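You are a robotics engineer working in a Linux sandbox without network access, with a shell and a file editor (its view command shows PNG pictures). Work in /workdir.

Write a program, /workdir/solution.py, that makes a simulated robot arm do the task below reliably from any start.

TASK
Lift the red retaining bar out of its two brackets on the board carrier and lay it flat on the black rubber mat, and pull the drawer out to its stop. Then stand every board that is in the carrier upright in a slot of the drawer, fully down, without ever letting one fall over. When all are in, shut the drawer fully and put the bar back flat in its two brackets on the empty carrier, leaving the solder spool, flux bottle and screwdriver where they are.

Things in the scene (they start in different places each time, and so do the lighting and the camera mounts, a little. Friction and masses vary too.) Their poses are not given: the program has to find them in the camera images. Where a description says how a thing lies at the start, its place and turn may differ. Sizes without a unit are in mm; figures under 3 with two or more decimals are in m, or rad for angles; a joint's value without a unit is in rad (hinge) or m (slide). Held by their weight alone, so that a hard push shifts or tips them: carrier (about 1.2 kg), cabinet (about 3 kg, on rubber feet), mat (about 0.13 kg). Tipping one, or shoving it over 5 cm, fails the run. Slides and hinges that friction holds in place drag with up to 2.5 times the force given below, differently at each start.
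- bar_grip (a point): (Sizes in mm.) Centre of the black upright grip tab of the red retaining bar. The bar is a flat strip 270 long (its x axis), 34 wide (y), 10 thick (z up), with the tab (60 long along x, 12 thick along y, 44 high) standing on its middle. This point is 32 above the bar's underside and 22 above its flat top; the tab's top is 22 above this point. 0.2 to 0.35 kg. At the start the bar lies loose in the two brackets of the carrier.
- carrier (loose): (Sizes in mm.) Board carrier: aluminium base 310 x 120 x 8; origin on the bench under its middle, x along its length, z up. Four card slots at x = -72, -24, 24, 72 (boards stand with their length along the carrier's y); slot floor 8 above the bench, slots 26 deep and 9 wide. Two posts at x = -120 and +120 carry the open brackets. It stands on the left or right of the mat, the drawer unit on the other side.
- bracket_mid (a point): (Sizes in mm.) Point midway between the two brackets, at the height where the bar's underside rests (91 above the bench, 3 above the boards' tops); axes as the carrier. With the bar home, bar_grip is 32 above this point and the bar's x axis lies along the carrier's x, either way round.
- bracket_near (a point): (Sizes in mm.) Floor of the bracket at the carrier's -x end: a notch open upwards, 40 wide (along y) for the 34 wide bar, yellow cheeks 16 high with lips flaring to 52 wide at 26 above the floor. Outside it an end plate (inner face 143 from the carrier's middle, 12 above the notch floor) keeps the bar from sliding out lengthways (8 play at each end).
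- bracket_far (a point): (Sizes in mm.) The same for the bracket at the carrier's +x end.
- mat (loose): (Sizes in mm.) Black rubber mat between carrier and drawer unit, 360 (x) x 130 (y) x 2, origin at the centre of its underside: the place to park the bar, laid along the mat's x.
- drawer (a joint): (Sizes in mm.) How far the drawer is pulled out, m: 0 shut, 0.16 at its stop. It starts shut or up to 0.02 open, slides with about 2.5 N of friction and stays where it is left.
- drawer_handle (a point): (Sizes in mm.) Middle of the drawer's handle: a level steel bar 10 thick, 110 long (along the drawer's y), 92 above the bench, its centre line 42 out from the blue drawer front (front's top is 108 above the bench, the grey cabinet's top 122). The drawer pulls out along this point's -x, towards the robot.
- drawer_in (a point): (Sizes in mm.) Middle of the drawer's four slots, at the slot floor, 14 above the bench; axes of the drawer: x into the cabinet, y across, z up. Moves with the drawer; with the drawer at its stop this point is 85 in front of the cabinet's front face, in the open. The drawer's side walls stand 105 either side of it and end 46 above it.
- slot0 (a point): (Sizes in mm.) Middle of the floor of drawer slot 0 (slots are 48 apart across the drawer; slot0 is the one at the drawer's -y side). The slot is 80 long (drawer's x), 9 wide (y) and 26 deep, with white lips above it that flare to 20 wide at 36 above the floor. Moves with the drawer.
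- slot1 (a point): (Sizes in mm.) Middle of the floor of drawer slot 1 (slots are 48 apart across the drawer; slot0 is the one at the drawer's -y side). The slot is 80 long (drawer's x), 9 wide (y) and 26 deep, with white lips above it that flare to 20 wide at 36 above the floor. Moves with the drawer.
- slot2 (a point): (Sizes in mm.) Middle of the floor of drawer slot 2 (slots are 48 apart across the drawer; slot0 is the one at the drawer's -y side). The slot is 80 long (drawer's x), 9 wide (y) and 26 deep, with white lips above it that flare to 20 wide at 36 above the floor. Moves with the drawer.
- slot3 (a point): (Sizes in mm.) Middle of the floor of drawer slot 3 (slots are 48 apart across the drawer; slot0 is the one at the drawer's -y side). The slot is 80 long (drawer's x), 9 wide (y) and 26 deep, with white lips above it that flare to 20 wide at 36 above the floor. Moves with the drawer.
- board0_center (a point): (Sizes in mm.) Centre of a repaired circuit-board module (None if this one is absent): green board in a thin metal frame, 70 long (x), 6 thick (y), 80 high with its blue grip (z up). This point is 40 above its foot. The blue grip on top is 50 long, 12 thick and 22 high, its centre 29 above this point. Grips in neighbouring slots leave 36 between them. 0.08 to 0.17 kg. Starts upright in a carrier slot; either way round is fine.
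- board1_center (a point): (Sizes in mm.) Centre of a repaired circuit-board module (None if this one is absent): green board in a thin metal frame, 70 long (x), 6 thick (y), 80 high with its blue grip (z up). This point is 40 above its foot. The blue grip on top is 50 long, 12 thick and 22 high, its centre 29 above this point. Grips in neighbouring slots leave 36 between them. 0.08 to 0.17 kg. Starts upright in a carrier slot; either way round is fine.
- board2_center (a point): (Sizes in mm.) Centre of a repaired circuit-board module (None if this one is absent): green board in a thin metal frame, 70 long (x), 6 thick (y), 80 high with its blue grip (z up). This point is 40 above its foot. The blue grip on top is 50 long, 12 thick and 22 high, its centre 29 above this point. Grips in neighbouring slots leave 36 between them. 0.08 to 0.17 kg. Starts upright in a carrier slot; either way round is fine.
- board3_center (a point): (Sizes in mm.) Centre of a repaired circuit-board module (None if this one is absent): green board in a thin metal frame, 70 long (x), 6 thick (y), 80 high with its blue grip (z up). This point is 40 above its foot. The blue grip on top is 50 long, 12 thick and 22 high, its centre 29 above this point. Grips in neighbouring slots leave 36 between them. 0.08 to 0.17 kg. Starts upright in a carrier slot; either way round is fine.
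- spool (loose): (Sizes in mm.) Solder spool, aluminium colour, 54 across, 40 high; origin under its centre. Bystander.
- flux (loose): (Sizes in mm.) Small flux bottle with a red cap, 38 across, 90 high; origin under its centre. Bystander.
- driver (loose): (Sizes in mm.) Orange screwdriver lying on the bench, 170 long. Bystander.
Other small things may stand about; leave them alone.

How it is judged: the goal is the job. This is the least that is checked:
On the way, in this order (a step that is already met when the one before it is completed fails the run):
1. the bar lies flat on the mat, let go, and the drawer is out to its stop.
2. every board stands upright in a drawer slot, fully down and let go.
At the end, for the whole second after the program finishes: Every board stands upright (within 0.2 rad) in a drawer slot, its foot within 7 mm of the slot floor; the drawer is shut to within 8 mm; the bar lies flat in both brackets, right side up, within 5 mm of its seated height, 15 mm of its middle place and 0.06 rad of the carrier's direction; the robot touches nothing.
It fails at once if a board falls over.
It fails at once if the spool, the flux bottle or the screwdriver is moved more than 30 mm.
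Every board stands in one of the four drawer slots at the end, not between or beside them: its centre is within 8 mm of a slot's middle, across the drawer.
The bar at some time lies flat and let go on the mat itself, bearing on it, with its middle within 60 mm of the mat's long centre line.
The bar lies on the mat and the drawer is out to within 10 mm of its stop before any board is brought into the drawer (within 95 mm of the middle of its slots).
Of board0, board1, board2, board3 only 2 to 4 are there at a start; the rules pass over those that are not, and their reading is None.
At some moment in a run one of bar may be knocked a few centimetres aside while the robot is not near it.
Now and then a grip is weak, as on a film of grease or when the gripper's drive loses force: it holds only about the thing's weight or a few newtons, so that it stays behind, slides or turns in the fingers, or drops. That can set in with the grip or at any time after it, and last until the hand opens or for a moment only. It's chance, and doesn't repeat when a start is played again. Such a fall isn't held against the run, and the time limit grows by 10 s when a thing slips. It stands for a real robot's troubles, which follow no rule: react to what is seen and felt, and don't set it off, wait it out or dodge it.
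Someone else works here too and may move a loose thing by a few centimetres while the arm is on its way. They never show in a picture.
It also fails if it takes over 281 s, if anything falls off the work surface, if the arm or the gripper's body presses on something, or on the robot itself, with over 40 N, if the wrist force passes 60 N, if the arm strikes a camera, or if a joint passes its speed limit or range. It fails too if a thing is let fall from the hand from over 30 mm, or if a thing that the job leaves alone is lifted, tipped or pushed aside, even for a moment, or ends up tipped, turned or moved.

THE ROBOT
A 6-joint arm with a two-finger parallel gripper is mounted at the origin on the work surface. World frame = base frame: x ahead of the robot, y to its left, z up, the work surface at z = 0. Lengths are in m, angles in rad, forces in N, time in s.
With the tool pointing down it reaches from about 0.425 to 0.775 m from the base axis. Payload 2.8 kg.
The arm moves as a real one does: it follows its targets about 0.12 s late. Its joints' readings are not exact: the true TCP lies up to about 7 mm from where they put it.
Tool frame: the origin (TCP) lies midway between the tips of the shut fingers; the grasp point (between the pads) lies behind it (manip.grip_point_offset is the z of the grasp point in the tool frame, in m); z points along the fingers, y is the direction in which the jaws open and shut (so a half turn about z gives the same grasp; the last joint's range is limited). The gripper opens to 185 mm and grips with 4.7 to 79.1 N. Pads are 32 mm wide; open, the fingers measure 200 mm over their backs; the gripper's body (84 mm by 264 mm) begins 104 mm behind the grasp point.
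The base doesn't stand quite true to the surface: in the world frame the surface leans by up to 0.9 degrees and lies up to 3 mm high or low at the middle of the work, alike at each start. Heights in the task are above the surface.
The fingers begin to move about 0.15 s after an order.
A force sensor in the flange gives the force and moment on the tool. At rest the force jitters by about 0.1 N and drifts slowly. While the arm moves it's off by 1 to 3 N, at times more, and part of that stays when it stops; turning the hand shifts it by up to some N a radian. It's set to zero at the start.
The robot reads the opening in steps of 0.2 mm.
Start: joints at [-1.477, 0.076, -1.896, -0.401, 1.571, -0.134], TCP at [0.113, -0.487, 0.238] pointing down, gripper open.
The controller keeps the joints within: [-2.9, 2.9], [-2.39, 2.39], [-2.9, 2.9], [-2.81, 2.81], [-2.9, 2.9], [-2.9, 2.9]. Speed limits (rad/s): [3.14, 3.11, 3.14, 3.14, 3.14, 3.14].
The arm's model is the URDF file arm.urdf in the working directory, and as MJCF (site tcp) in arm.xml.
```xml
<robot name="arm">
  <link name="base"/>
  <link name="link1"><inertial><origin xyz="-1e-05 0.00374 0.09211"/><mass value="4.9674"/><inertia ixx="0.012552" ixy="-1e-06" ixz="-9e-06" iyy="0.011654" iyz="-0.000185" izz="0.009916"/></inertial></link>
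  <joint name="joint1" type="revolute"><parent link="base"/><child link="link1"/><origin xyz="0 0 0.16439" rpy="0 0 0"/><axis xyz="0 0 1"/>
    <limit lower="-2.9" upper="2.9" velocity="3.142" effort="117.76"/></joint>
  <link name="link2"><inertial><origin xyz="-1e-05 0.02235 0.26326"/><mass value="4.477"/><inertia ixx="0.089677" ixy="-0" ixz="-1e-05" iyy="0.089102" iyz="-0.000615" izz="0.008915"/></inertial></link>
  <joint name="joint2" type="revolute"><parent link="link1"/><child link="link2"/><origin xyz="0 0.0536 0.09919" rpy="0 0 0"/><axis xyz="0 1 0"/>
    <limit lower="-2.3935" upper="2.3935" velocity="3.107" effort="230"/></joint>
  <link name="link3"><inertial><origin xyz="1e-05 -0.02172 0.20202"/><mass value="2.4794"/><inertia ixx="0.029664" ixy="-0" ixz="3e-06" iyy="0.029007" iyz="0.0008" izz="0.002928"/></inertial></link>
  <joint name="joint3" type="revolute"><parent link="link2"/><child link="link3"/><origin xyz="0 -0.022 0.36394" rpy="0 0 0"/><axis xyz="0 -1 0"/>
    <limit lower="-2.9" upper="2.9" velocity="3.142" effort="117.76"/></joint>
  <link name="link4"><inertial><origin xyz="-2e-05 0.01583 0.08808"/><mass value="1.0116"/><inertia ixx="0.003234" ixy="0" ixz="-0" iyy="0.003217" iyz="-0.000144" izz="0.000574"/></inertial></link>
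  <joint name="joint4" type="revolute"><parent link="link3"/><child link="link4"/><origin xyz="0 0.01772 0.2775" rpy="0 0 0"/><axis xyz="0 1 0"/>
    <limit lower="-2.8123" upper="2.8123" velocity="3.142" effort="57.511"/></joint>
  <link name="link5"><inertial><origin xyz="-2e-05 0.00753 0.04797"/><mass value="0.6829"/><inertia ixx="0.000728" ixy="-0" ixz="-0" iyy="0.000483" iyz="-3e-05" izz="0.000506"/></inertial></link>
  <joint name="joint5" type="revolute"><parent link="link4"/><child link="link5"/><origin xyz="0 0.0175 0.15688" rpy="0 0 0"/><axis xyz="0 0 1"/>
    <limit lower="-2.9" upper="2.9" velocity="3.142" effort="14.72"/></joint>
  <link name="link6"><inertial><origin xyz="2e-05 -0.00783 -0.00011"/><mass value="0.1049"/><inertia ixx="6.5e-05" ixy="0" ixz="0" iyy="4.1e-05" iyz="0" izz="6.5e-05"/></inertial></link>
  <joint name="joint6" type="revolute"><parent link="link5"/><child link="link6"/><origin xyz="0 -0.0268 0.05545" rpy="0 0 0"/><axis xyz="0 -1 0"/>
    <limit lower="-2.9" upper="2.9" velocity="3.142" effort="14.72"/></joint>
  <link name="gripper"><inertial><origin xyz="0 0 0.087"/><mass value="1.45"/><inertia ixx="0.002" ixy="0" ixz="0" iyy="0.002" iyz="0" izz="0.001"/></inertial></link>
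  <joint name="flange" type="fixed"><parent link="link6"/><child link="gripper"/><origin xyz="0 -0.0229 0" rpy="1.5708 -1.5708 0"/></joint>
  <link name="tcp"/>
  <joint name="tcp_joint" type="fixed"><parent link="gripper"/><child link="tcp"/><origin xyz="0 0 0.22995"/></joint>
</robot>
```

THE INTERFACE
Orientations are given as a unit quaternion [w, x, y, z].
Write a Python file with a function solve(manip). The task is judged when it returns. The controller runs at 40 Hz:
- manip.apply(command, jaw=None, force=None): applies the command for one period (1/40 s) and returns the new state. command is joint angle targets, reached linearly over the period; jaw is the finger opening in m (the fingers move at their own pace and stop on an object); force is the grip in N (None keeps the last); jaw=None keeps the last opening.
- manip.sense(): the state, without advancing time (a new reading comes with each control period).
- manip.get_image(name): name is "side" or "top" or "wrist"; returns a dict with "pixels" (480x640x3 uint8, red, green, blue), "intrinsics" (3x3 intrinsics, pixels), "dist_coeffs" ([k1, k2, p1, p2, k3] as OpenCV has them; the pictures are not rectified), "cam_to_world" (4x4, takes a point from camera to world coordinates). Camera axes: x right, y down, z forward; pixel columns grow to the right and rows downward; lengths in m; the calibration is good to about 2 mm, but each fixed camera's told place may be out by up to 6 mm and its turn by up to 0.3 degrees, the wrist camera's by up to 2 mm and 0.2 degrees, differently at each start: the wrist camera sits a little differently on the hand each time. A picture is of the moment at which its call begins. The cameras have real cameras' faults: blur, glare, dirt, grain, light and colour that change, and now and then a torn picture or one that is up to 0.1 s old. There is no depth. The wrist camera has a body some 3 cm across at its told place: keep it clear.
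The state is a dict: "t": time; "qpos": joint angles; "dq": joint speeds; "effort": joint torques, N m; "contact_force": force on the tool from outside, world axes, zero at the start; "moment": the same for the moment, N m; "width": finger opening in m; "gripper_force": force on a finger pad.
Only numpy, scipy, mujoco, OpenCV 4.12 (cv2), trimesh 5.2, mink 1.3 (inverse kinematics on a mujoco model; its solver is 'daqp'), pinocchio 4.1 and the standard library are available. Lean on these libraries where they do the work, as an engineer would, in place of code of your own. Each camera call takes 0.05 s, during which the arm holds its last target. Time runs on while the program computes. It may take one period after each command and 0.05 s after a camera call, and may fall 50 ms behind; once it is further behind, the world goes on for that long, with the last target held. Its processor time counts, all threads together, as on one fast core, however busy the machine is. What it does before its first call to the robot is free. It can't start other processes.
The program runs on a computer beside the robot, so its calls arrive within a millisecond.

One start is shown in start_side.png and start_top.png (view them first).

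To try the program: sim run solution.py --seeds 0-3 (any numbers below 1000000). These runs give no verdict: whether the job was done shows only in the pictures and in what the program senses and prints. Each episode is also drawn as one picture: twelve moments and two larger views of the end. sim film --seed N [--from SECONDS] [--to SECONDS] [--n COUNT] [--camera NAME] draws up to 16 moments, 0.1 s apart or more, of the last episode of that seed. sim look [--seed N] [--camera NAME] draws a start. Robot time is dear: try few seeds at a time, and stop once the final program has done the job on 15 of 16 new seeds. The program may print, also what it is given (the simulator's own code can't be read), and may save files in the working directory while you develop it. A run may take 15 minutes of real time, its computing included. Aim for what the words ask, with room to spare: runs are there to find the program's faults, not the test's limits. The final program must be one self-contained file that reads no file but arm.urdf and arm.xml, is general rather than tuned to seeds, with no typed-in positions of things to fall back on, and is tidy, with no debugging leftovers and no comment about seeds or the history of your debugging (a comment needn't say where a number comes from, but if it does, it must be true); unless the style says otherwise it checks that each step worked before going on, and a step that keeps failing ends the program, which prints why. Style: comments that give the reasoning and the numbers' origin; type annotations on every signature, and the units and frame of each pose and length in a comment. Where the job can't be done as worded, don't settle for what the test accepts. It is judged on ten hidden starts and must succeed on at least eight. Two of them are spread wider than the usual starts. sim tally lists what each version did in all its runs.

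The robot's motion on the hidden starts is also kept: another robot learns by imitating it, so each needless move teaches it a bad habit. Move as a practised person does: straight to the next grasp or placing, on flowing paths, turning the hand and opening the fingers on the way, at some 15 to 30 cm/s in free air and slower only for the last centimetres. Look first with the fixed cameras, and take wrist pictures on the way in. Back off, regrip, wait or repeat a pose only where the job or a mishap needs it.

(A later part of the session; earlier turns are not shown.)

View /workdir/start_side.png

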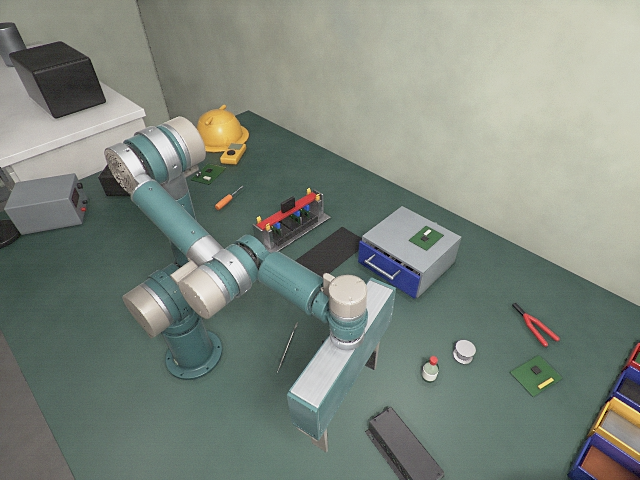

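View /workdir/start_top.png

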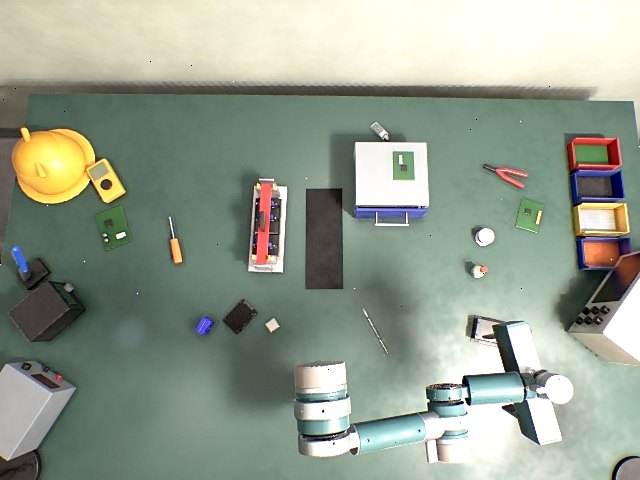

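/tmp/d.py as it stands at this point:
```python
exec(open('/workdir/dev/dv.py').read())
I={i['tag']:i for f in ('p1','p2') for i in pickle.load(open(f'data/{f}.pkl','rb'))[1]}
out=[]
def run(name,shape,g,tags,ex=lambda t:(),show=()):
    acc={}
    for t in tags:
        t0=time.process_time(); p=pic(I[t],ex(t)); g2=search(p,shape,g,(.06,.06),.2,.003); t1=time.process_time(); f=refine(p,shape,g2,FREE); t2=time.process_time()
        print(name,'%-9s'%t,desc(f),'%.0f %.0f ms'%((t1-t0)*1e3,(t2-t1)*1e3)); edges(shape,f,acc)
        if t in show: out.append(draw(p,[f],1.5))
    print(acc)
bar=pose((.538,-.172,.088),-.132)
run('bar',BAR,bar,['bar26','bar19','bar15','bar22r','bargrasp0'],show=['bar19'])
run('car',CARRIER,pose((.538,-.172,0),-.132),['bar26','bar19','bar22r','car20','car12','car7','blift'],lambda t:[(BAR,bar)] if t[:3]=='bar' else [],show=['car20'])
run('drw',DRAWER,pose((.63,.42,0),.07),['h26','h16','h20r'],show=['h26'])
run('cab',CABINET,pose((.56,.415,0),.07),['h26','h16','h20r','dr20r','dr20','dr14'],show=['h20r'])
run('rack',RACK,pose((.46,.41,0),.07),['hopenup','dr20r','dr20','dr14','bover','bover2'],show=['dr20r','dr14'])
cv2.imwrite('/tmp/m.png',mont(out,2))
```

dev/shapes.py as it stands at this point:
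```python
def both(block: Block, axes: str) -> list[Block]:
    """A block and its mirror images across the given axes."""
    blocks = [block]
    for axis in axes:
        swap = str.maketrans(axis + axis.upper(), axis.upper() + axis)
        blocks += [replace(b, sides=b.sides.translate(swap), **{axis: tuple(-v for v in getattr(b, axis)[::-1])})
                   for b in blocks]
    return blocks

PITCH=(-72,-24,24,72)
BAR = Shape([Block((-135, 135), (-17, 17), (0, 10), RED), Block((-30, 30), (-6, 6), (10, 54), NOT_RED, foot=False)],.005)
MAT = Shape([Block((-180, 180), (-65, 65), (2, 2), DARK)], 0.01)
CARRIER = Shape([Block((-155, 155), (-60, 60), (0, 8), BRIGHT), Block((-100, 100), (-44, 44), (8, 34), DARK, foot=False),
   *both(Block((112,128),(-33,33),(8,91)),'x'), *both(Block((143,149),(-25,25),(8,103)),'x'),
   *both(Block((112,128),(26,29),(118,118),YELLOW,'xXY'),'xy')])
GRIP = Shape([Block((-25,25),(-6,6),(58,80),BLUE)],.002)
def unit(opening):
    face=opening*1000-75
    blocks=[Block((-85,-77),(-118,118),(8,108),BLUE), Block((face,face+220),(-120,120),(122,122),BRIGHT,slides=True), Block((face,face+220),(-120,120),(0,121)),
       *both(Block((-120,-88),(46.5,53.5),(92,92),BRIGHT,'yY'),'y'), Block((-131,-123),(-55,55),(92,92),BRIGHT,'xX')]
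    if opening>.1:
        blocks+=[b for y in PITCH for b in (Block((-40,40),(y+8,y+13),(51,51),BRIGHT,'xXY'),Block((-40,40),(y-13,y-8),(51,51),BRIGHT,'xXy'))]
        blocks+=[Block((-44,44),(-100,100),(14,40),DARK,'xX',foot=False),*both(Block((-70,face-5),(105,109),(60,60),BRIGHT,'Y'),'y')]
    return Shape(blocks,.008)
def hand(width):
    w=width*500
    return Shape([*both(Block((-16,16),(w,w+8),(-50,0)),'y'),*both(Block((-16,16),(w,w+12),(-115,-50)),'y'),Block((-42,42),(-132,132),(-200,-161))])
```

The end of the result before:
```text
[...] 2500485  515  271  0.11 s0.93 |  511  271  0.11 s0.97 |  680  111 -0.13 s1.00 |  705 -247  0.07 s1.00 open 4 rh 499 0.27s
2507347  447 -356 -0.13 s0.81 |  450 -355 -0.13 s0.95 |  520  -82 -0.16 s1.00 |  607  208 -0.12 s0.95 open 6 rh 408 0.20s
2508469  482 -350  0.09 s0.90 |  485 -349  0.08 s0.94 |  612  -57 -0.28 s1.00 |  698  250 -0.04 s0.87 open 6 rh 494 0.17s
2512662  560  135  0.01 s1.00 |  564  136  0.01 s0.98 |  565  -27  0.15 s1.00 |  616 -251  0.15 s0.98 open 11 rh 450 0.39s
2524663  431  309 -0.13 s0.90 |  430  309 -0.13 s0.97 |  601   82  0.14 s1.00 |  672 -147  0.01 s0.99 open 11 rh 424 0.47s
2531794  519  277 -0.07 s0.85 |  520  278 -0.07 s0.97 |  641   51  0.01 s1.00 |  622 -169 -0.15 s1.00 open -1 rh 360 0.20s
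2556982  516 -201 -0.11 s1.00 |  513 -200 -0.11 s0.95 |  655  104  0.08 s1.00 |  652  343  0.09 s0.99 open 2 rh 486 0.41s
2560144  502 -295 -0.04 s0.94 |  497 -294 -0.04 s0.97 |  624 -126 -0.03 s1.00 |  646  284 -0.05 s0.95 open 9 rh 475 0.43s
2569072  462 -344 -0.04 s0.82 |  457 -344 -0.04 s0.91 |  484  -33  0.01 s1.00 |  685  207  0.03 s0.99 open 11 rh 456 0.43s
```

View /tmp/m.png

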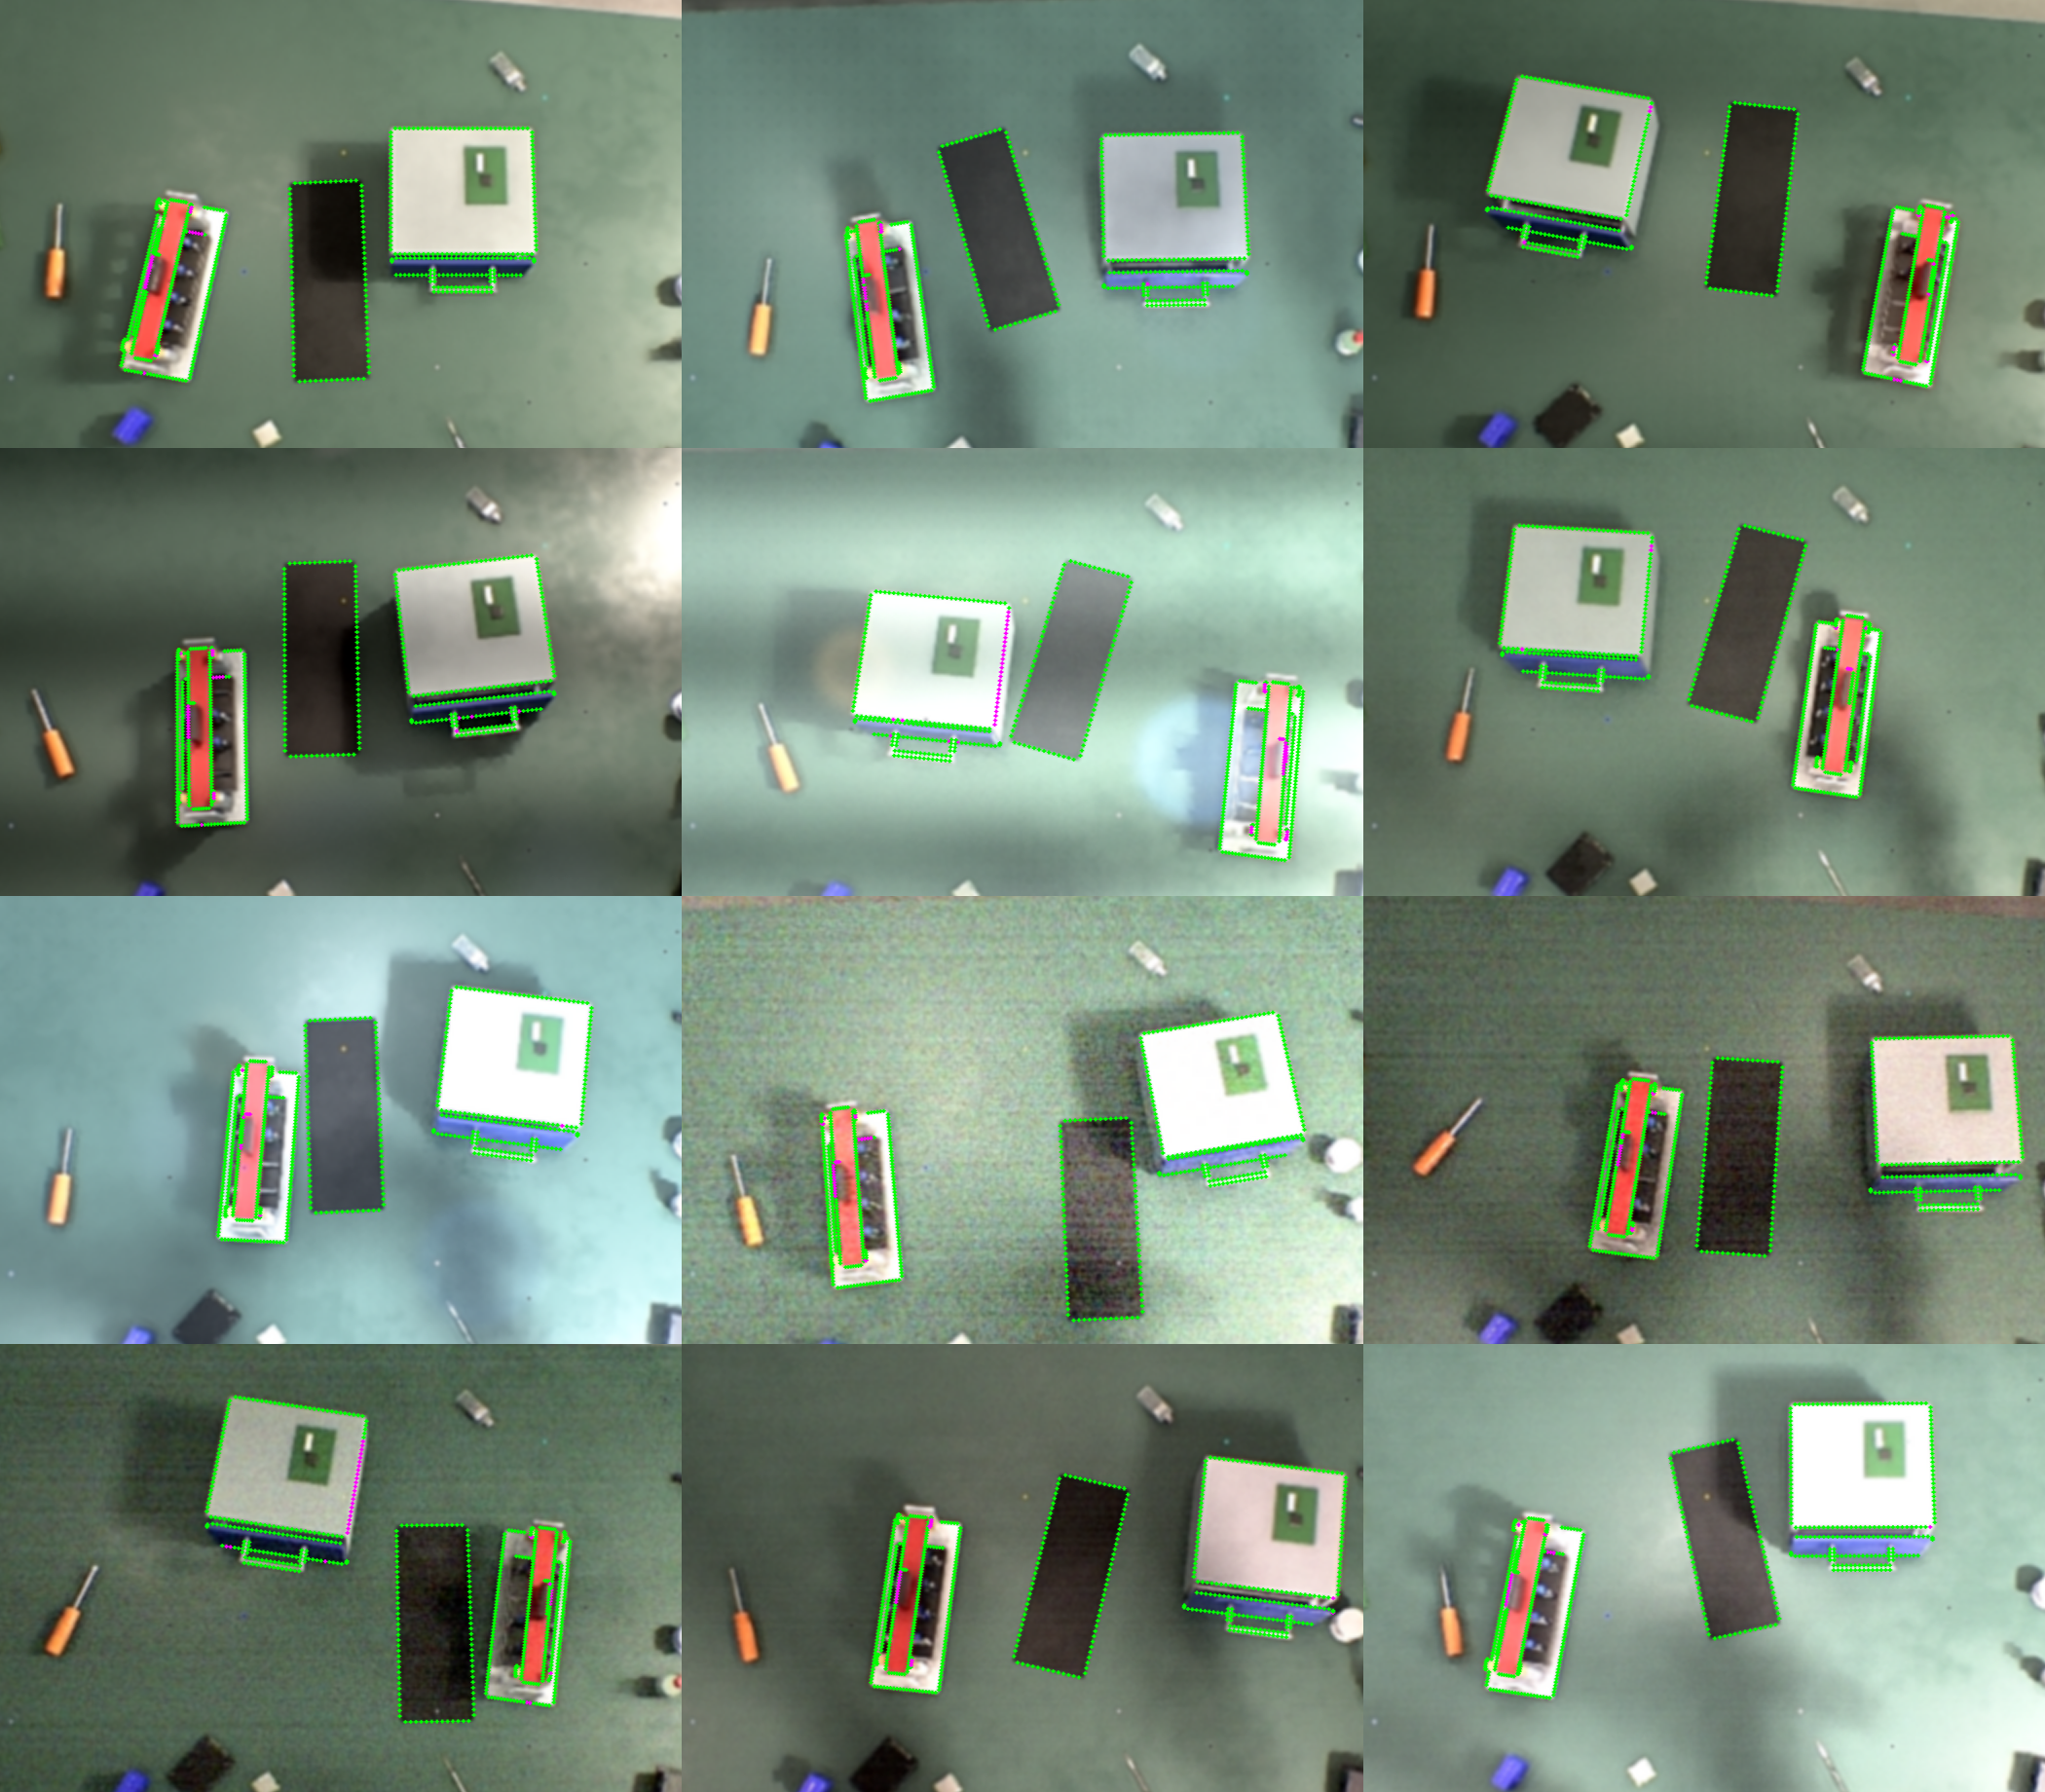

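```bash
cd /workdir; sed -i 's/Block((-30, 30), (-6, 6), (10, 54), NOT_RED, foot=False)\],.005)/Block((-30, 30), (-6, 6), (54, 54), NOT_RED), Block((-30, 30), (-6, 6), (10, 52))],.004)/' dev/shapes.py; cat > /tmp/d.py <<'E'
exec(open('/workdir/dev/dv.py').read())
A=[i for f in ('p1','p2') for i in pickle.load(open(f'data/{f}.pkl','rb'))[1]]
for n,i in enumerate(A):
    if i['tag']=='mv': i['tag']='mv%d'%n
I={i['tag']:i for i in A}
out=[]
def run(name,shape,g,tags,ex=lambda t:(),show=(),srch=True,free=FREE,rel=False):
    acc={}
    for t in tags:
        p=pic(I[t],ex(t)); H=fk(I[t]['s']['qpos'])@np.diag([1,-1,-1,1]); g2=H@g if rel else g
        g2=search(p,shape,g2,(.06,.06),.2,.003) if srch else g2; f=refine(p,shape,g2,free); edges(shape,f,acc)
        if t in show: out.append(draw(p,[f],1))
        if rel: f.pose=np.linalg.inv(H)@f.pose
        print(name,'%-9s'%t,desc(f),'slide %.1f'%(f.slide*1e3))
    print({k:round(float(np.median(v)),1) for k,v in acc.items() if abs(np.median(v))>.4})
bar=pose((.538,-.172,.088),-.132)
mv=[t for t in I if t[:2]=='mv']
run('bar',BAR,bar,['bar26','bar19','bar15','bar22r','bargrasp0']+mv,show=['bar19'])
run('barm',BAR,pose((.66,0,0),.23),['barmat'],show=['barmat'])
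run('barh',BAR,pose((0,0,-.022)),['bargrasp0','bargrasp','barlift','barover','bardown'],show=['barover'],srch=False,rel=True,free=(.004,.002,.008,.005,.05,.01))
run('car',CARRIER,pose((.538,-.172,0),-.132),['bar26','bar19','bar22r','car20','car12','car7','blift']+mv,lambda t:[(BAR,bar)] if t[:3] in('bar') or t[:2]=='mv' else [],show=['car20','bar19'])
run('carh',CARRIER,pose((.538,-.172,0),-.132),['barlift'],lambda t:[(BAR,fk(I[t]['s']['qpos'])@np.diag([1,-1,-1,1])@pose((0,0,-.022)))],show=['barlift'])
run('drw',unit(.012),pose((.62,.42,0),.07),['h26','h16','h20r','hgrasp'],show=['h26','h16'])
run('rack',unit(.16),pose((.46,.41,0),.07),['hopen','hopenup','dr20r','dr20','dr14','bover','bover2'],show=['bover'])
run('mat',MAT,pose((.69,0,0),.23),['mat','barover'])
run('grip',GRIP,pose((.5144,-.1683,.002),-.142+1.571),['car20','car12','car7'],show=['car12'],srch=False,free=(.004,.004,.001,.03,.005,.02))
run('griph',GRIP,pose((0,0,-.064)),['car7','bgrasp','blift','bover','bover2'],show=['blift','bover2'],srch=False,rel=True,free=(.003,.002,.008,.005,.01,.01))
cv2.imwrite('/tmp/m.png',mont(out,3))
E
python /tmp/d.py
```

View /tmp/m.png

```text
bar bar26     xyz   535.4  -171.1   85.6 yaw -0.1354 tilt  0.007 -0.007 sup 0.93 n 166 sd [0.3  0.13 2.43] swell 0.44 slide 0.0
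bar bar19     xyz   535.6  -171.4   86.4 yaw -0.1328 tilt  0.008 -0.011 sup 0.89 n 149 sd [0.24 0.12 1.86] swell 0.29 slide 0.0
bar bar15     xyz   535.6  -171.8   86.1 yaw -0.1315 tilt  0.006 -0.008 sup 0.83 n 140 sd [0.2  0.11 1.57] swell 0.37 slide 0.0
bar bar22r    xyz   535.9  -171.6   86.9 yaw -0.1360 tilt  0.004  0.001 sup 0.78 n 178 sd [0.19 0.15 0.54] swell -0.19 slide 0.0
bar bargrasp0 xyz   544.8  -173.5   92.8 yaw -0.1334 tilt -0.003 -0.013 sup 0.84 n 109 sd [0.78 0.11 2.11] swell -0.14 slide 0.0
bar mv5       xyz   535.6  -171.7   85.6 yaw -0.1312 tilt  0.006 -0.010 sup 0.81 n 140 sd [0.21 0.11 1.55] swell 0.41 slide 0.0
bar mv6       xyz   538.8  -172.6   98.2 yaw -0.1328 tilt  0.002 -0.008 sup 0.87 n 132 sd [0.8  0.12 2.76] swell -0.33 slide 0.0
bar mv7       xyz   535.6  -171.6   86.6 yaw -0.1308 tilt  0.008 -0.009 sup 0.90 n 146 sd [0.23 0.11 1.74] swell 0.26 slide 0.0
bar mv8       xyz   535.5  -171.5   86.5 yaw -0.1305 tilt  0.007 -0.008 sup 0.85 n 152 sd [0.25 0.12 1.92] swell 0.24 slide 0.0
bar mv9       xyz   535.6  -171.2   86.0 yaw -0.1328 tilt  0.006 -0.009 sup 0.91 n 158 sd [0.26 0.12 2.08] swell 0.27 slide 0.0
bar mv10      xyz   535.5  -171.2   86.3 yaw -0.1337 tilt  0.006 -0.009 sup 0.94 n 162 sd [0.28 0.12 2.25] swell 0.28 slide 0.0
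{'1xt': -1.8}
barm barmat    xyz   657.6    -5.7    8.0 yaw  0.2323 tilt  0.008  0.005 sup 0.89 n 170 sd [0.33 0.12 2.63] swell 0.93 slide 0.0
{'1xt': -3.9, '1Yt': -1.6}
barh bargrasp0 xyz     0.6     0.5  -15.2 yaw -0.0025 tilt -0.024 -0.008 sup 0.88 n 105 sd [1.06 0.12 2.19] swell -0.08 slide 0.0
barh bargrasp  xyz    -1.7    -0.9  -12.7 yaw  0.0086 tilt  0.026 -0.002 sup 0.79 n 68 sd [1.15 0.17 2.6 ] swell 0.08 slide 0.0
barh barlift   xyz    -3.8    -0.9  -13.9 yaw  0.0131 tilt  0.058 -0.003 sup 0.78 n 69 sd [1.23 0.18 2.71] swell 0.09 slide 0.0
barh barover   xyz     1.8    -1.0  -10.4 yaw  0.0024 tilt -0.024 -0.002 sup 0.97 n 65 sd [1.07 0.17 2.51] swell 0.12 slide 0.0
barh bardown   xyz     6.1    -0.8  -12.3 yaw -0.0001 tilt -0.099 -0.008 sup 0.90 n 105 sd [0.93 0.12 2.15] swell -0.04 slide 0.0
{'1Yt': -0.5}
car bar26     xyz   539.6  -170.9   -5.5 yaw -0.1460 tilt -0.004  0.013 sup 0.93 n 174 sd [0.19 0.12 1.17] swell 0.49 slide 0.0
car bar19     xyz   539.7  -171.2   -5.2 yaw -0.1457 tilt -0.001  0.011 sup 0.92 n 155 sd [0.17 0.12 0.99] swell 0.43 slide 0.0
car bar22r    xyz   540.0  -172.1   -7.0 yaw -0.1437 tilt  0.004 -0.004 sup 0.88 n 173 sd [0.17 0.13 0.55] swell 0.53 slide 0.0
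car car20     xyz   538.2  -171.7   -6.2 yaw -0.1425 tilt  0.008 -0.003 sup 0.85 n 188 sd [0.14 0.12 0.46] swell 0.29 slide 0.0
car car12     xyz   538.5  -172.2   -7.1 yaw -0.1423 tilt  0.009 -0.003 sup 0.81 n 177 sd [0.11 0.1  0.23] swell 0.60 slide 0.0
car car7      xyz   538.5  -171.6   -5.1 yaw -0.1422 tilt  0.006  0.002 sup 0.77 n 145 sd [0.13 0.13 0.45] swell -0.11 slide 0.0
car blift     xyz   534.7  -171.0   -6.0 yaw -0.1314 tilt  0.008 -0.003 sup 0.84 n 190 sd [0.14 0.12 0.43] swell 0.20 slide 0.0
car mv5       xyz   539.5  -171.3   -4.7 yaw -0.1459 tilt -0.001  0.017 sup 0.92 n 132 sd [0.23 0.14 1.13] swell 0.36 slide 0.0
car mv6       xyz   539.6  -171.3   -4.6 yaw -0.1451 tilt -0.003  0.018 sup 0.95 n 125 sd [0.38 0.13 1.19] swell 0.34 slide 0.0
car mv7       xyz   539.6  -171.2   -4.9 yaw -0.1461 tilt -0.002  0.015 sup 0.92 n 145 sd [0.17 0.13 0.95] swell 0.48 slide 0.0
car mv8       xyz   539.7  -171.1   -5.6 yaw -0.1460 tilt -0.006  0.015 sup 0.92 n 156 sd [0.19 0.12 1.08] swell 0.56 slide 0.0
car mv9       xyz   539.7  -171.0   -5.5 yaw -0.1463 tilt -0.004  0.013 sup 0.93 n 162 sd [0.19 0.12 1.11] swell 0.53 slide 0.0
car mv10      xyz   539.7  -171.0   -4.8 yaw -0.1459 tilt -0.003  0.014 sup 0.94 n 167 sd [0.2  0.12 1.21] swell 0.41 slide 0.0
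{'6Yt': -2.0, '8yt': -1.0, '6xt': -0.9, '7xt': -0.7, '9xt': -0.9, '9yt': 0.6}
carh barlift   xyz   537.4  -170.7   -4.9 yaw -0.1449 tilt  0.001  0.005 sup 0.93 n 167 sd [0.24 0.1  1.31] swell 0.41 slide 0.0
{'1Yt': 0.6, '6Yt': -1.7, '8yt': -1.0}
drw h26       xyz   632.9   418.6    7.9 yaw  0.0640 tilt -0.027 -0.008 sup 0.89 n 133 sd [0.29 0.94 0.94] swell -0.18 slide -7.3
drw h16       xyz   635.2   418.2    9.4 yaw  0.0597 tilt -0.048 -0.009 sup 0.84 n 107 sd [0.28 0.82 0.56] swell -0.52 slide -7.4
drw h20r      xyz   622.2   419.9   -1.1 yaw  0.0722 tilt  0.052 -0.007 sup 0.86 n 154 sd [0.24 0.63 0.46] swell -0.73 slide -4.4
drw hgrasp    xyz   629.2   418.6   -0.8 yaw  0.0699 tilt  0.022 -0.003 sup 0.68 n 78 sd [0.43 1.13 1.  ] swell -0.13 slide -8.3
{'5Xt': -2.3, '0yt': -0.5}
rack hopen     xyz   460.2   409.0    1.1 yaw  0.0770 tilt -0.017 -0.024 sup 0.64 n 160 sd [0.34 0.21 0.34] swell 0.28 slide 0.0
rack hopenup   xyz   458.2   409.0    2.2 yaw  0.0711 tilt  0.022 -0.025 sup 0.68 n 246 sd [0.28 0.23 0.46] swell 0.62 slide 0.0
rack dr20r     xyz   458.7   409.0    1.5 yaw  0.0690 tilt  0.020 -0.017 sup 0.80 n 285 sd [0.2  0.22 0.43] swell 0.19 slide 0.4
rack dr20      xyz   458.7   408.8    2.2 yaw  0.0666 tilt  0.024 -0.005 sup 0.86 n 225 sd [0.18 0.22 0.41] swell 0.29 slide -0.3
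rack dr14      xyz   458.9   408.8    2.0 yaw  0.0672 tilt  0.023 -0.007 sup 0.85 n 208 sd [0.16 0.18 0.29] swell 0.18 slide -0.3
rack bover     xyz   458.5   409.0    2.0 yaw  0.0661 tilt  0.026 -0.009 sup 0.82 n 232 sd [0.19 0.22 0.41] swell 0.29 slide -0.3
rack bover2    xyz   459.0   408.8    2.2 yaw  0.0651 tilt  0.023 -0.004 sup 0.77 n 214 sd [0.17 0.18 0.3 ] swell 0.06 slide -0.4
{'5Xt': -1.6, '12Yt': -0.5, '14Xt': 0.6, '15Yt': 0.7, '4Yt': -1.4, '5xt': -1.5, '7yt': -0.8, '14xt': 1.0, '16yt': 0.6}
mat mat       xyz   682.1     7.9   -1.1 yaw  0.2239 tilt  0.005  0.000 sup 1.00 n 55 sd [0.45 0.26 2.46] swell 0.01 slide 0.0
mat barover   xyz   711.3    14.3   -0.4 yaw  0.2249 tilt  0.006  0.001 sup 1.00 n 52 sd [30.    0.16  1.87] swell 0.02 slide 0.0
{}
grip car20     xyz   518.6  -170.8    1.8 yaw  1.4346 tilt -0.049  0.007 sup 0.90 n 62 sd [0.56 1.31 0.99] swell 0.44 slide 0.0
grip car12     xyz   518.8  -167.5    1.9 yaw  1.4330 tilt -0.041  0.006 sup 0.89 n 62 sd [0.57 1.15 0.98] swell 0.39 slide 0.0
grip car7      xyz   519.1  -169.9    2.2 yaw  1.4355 tilt -0.046  0.006 sup 0.98 n 56 sd [0.47 1.04 0.99] swell 0.49 slide 0.0
{'0xt': -1.5}
griph car7      xyz     1.7    -2.0  -50.1 yaw -0.0028 tilt  0.001  0.001 sup 0.96 n 54 sd [1.14 0.35 4.29] swell 0.55 slide 0.0
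griph bgrasp    xyz    -0.3    -0.1  -63.7 yaw -0.0002 tilt -0.000 -0.000 sup 1.00 n 13 sd [1.24 0.46 5.18] swell -0.00 slide 0.0
griph blift     xyz    -0.7    -0.3  -64.5 yaw -0.0008 tilt -0.000 -0.000 sup 1.00 n 13 sd [1.27 0.46 5.26] swell -0.05 slide 0.0
griph bover     xyz    -1.3     0.0  -65.9 yaw  0.0002 tilt -0.001 -0.001 sup 1.00 n 12 sd [1.28 0.48 5.31] swell -0.14 slide 0.0
griph bover2    xyz    -1.5     0.0  -67.5 yaw -0.0000 tilt -0.001 -0.000 sup 1.00 n 16 sd [0.81 0.43 1.73] swell -0.12 slide 0.0
{}
```

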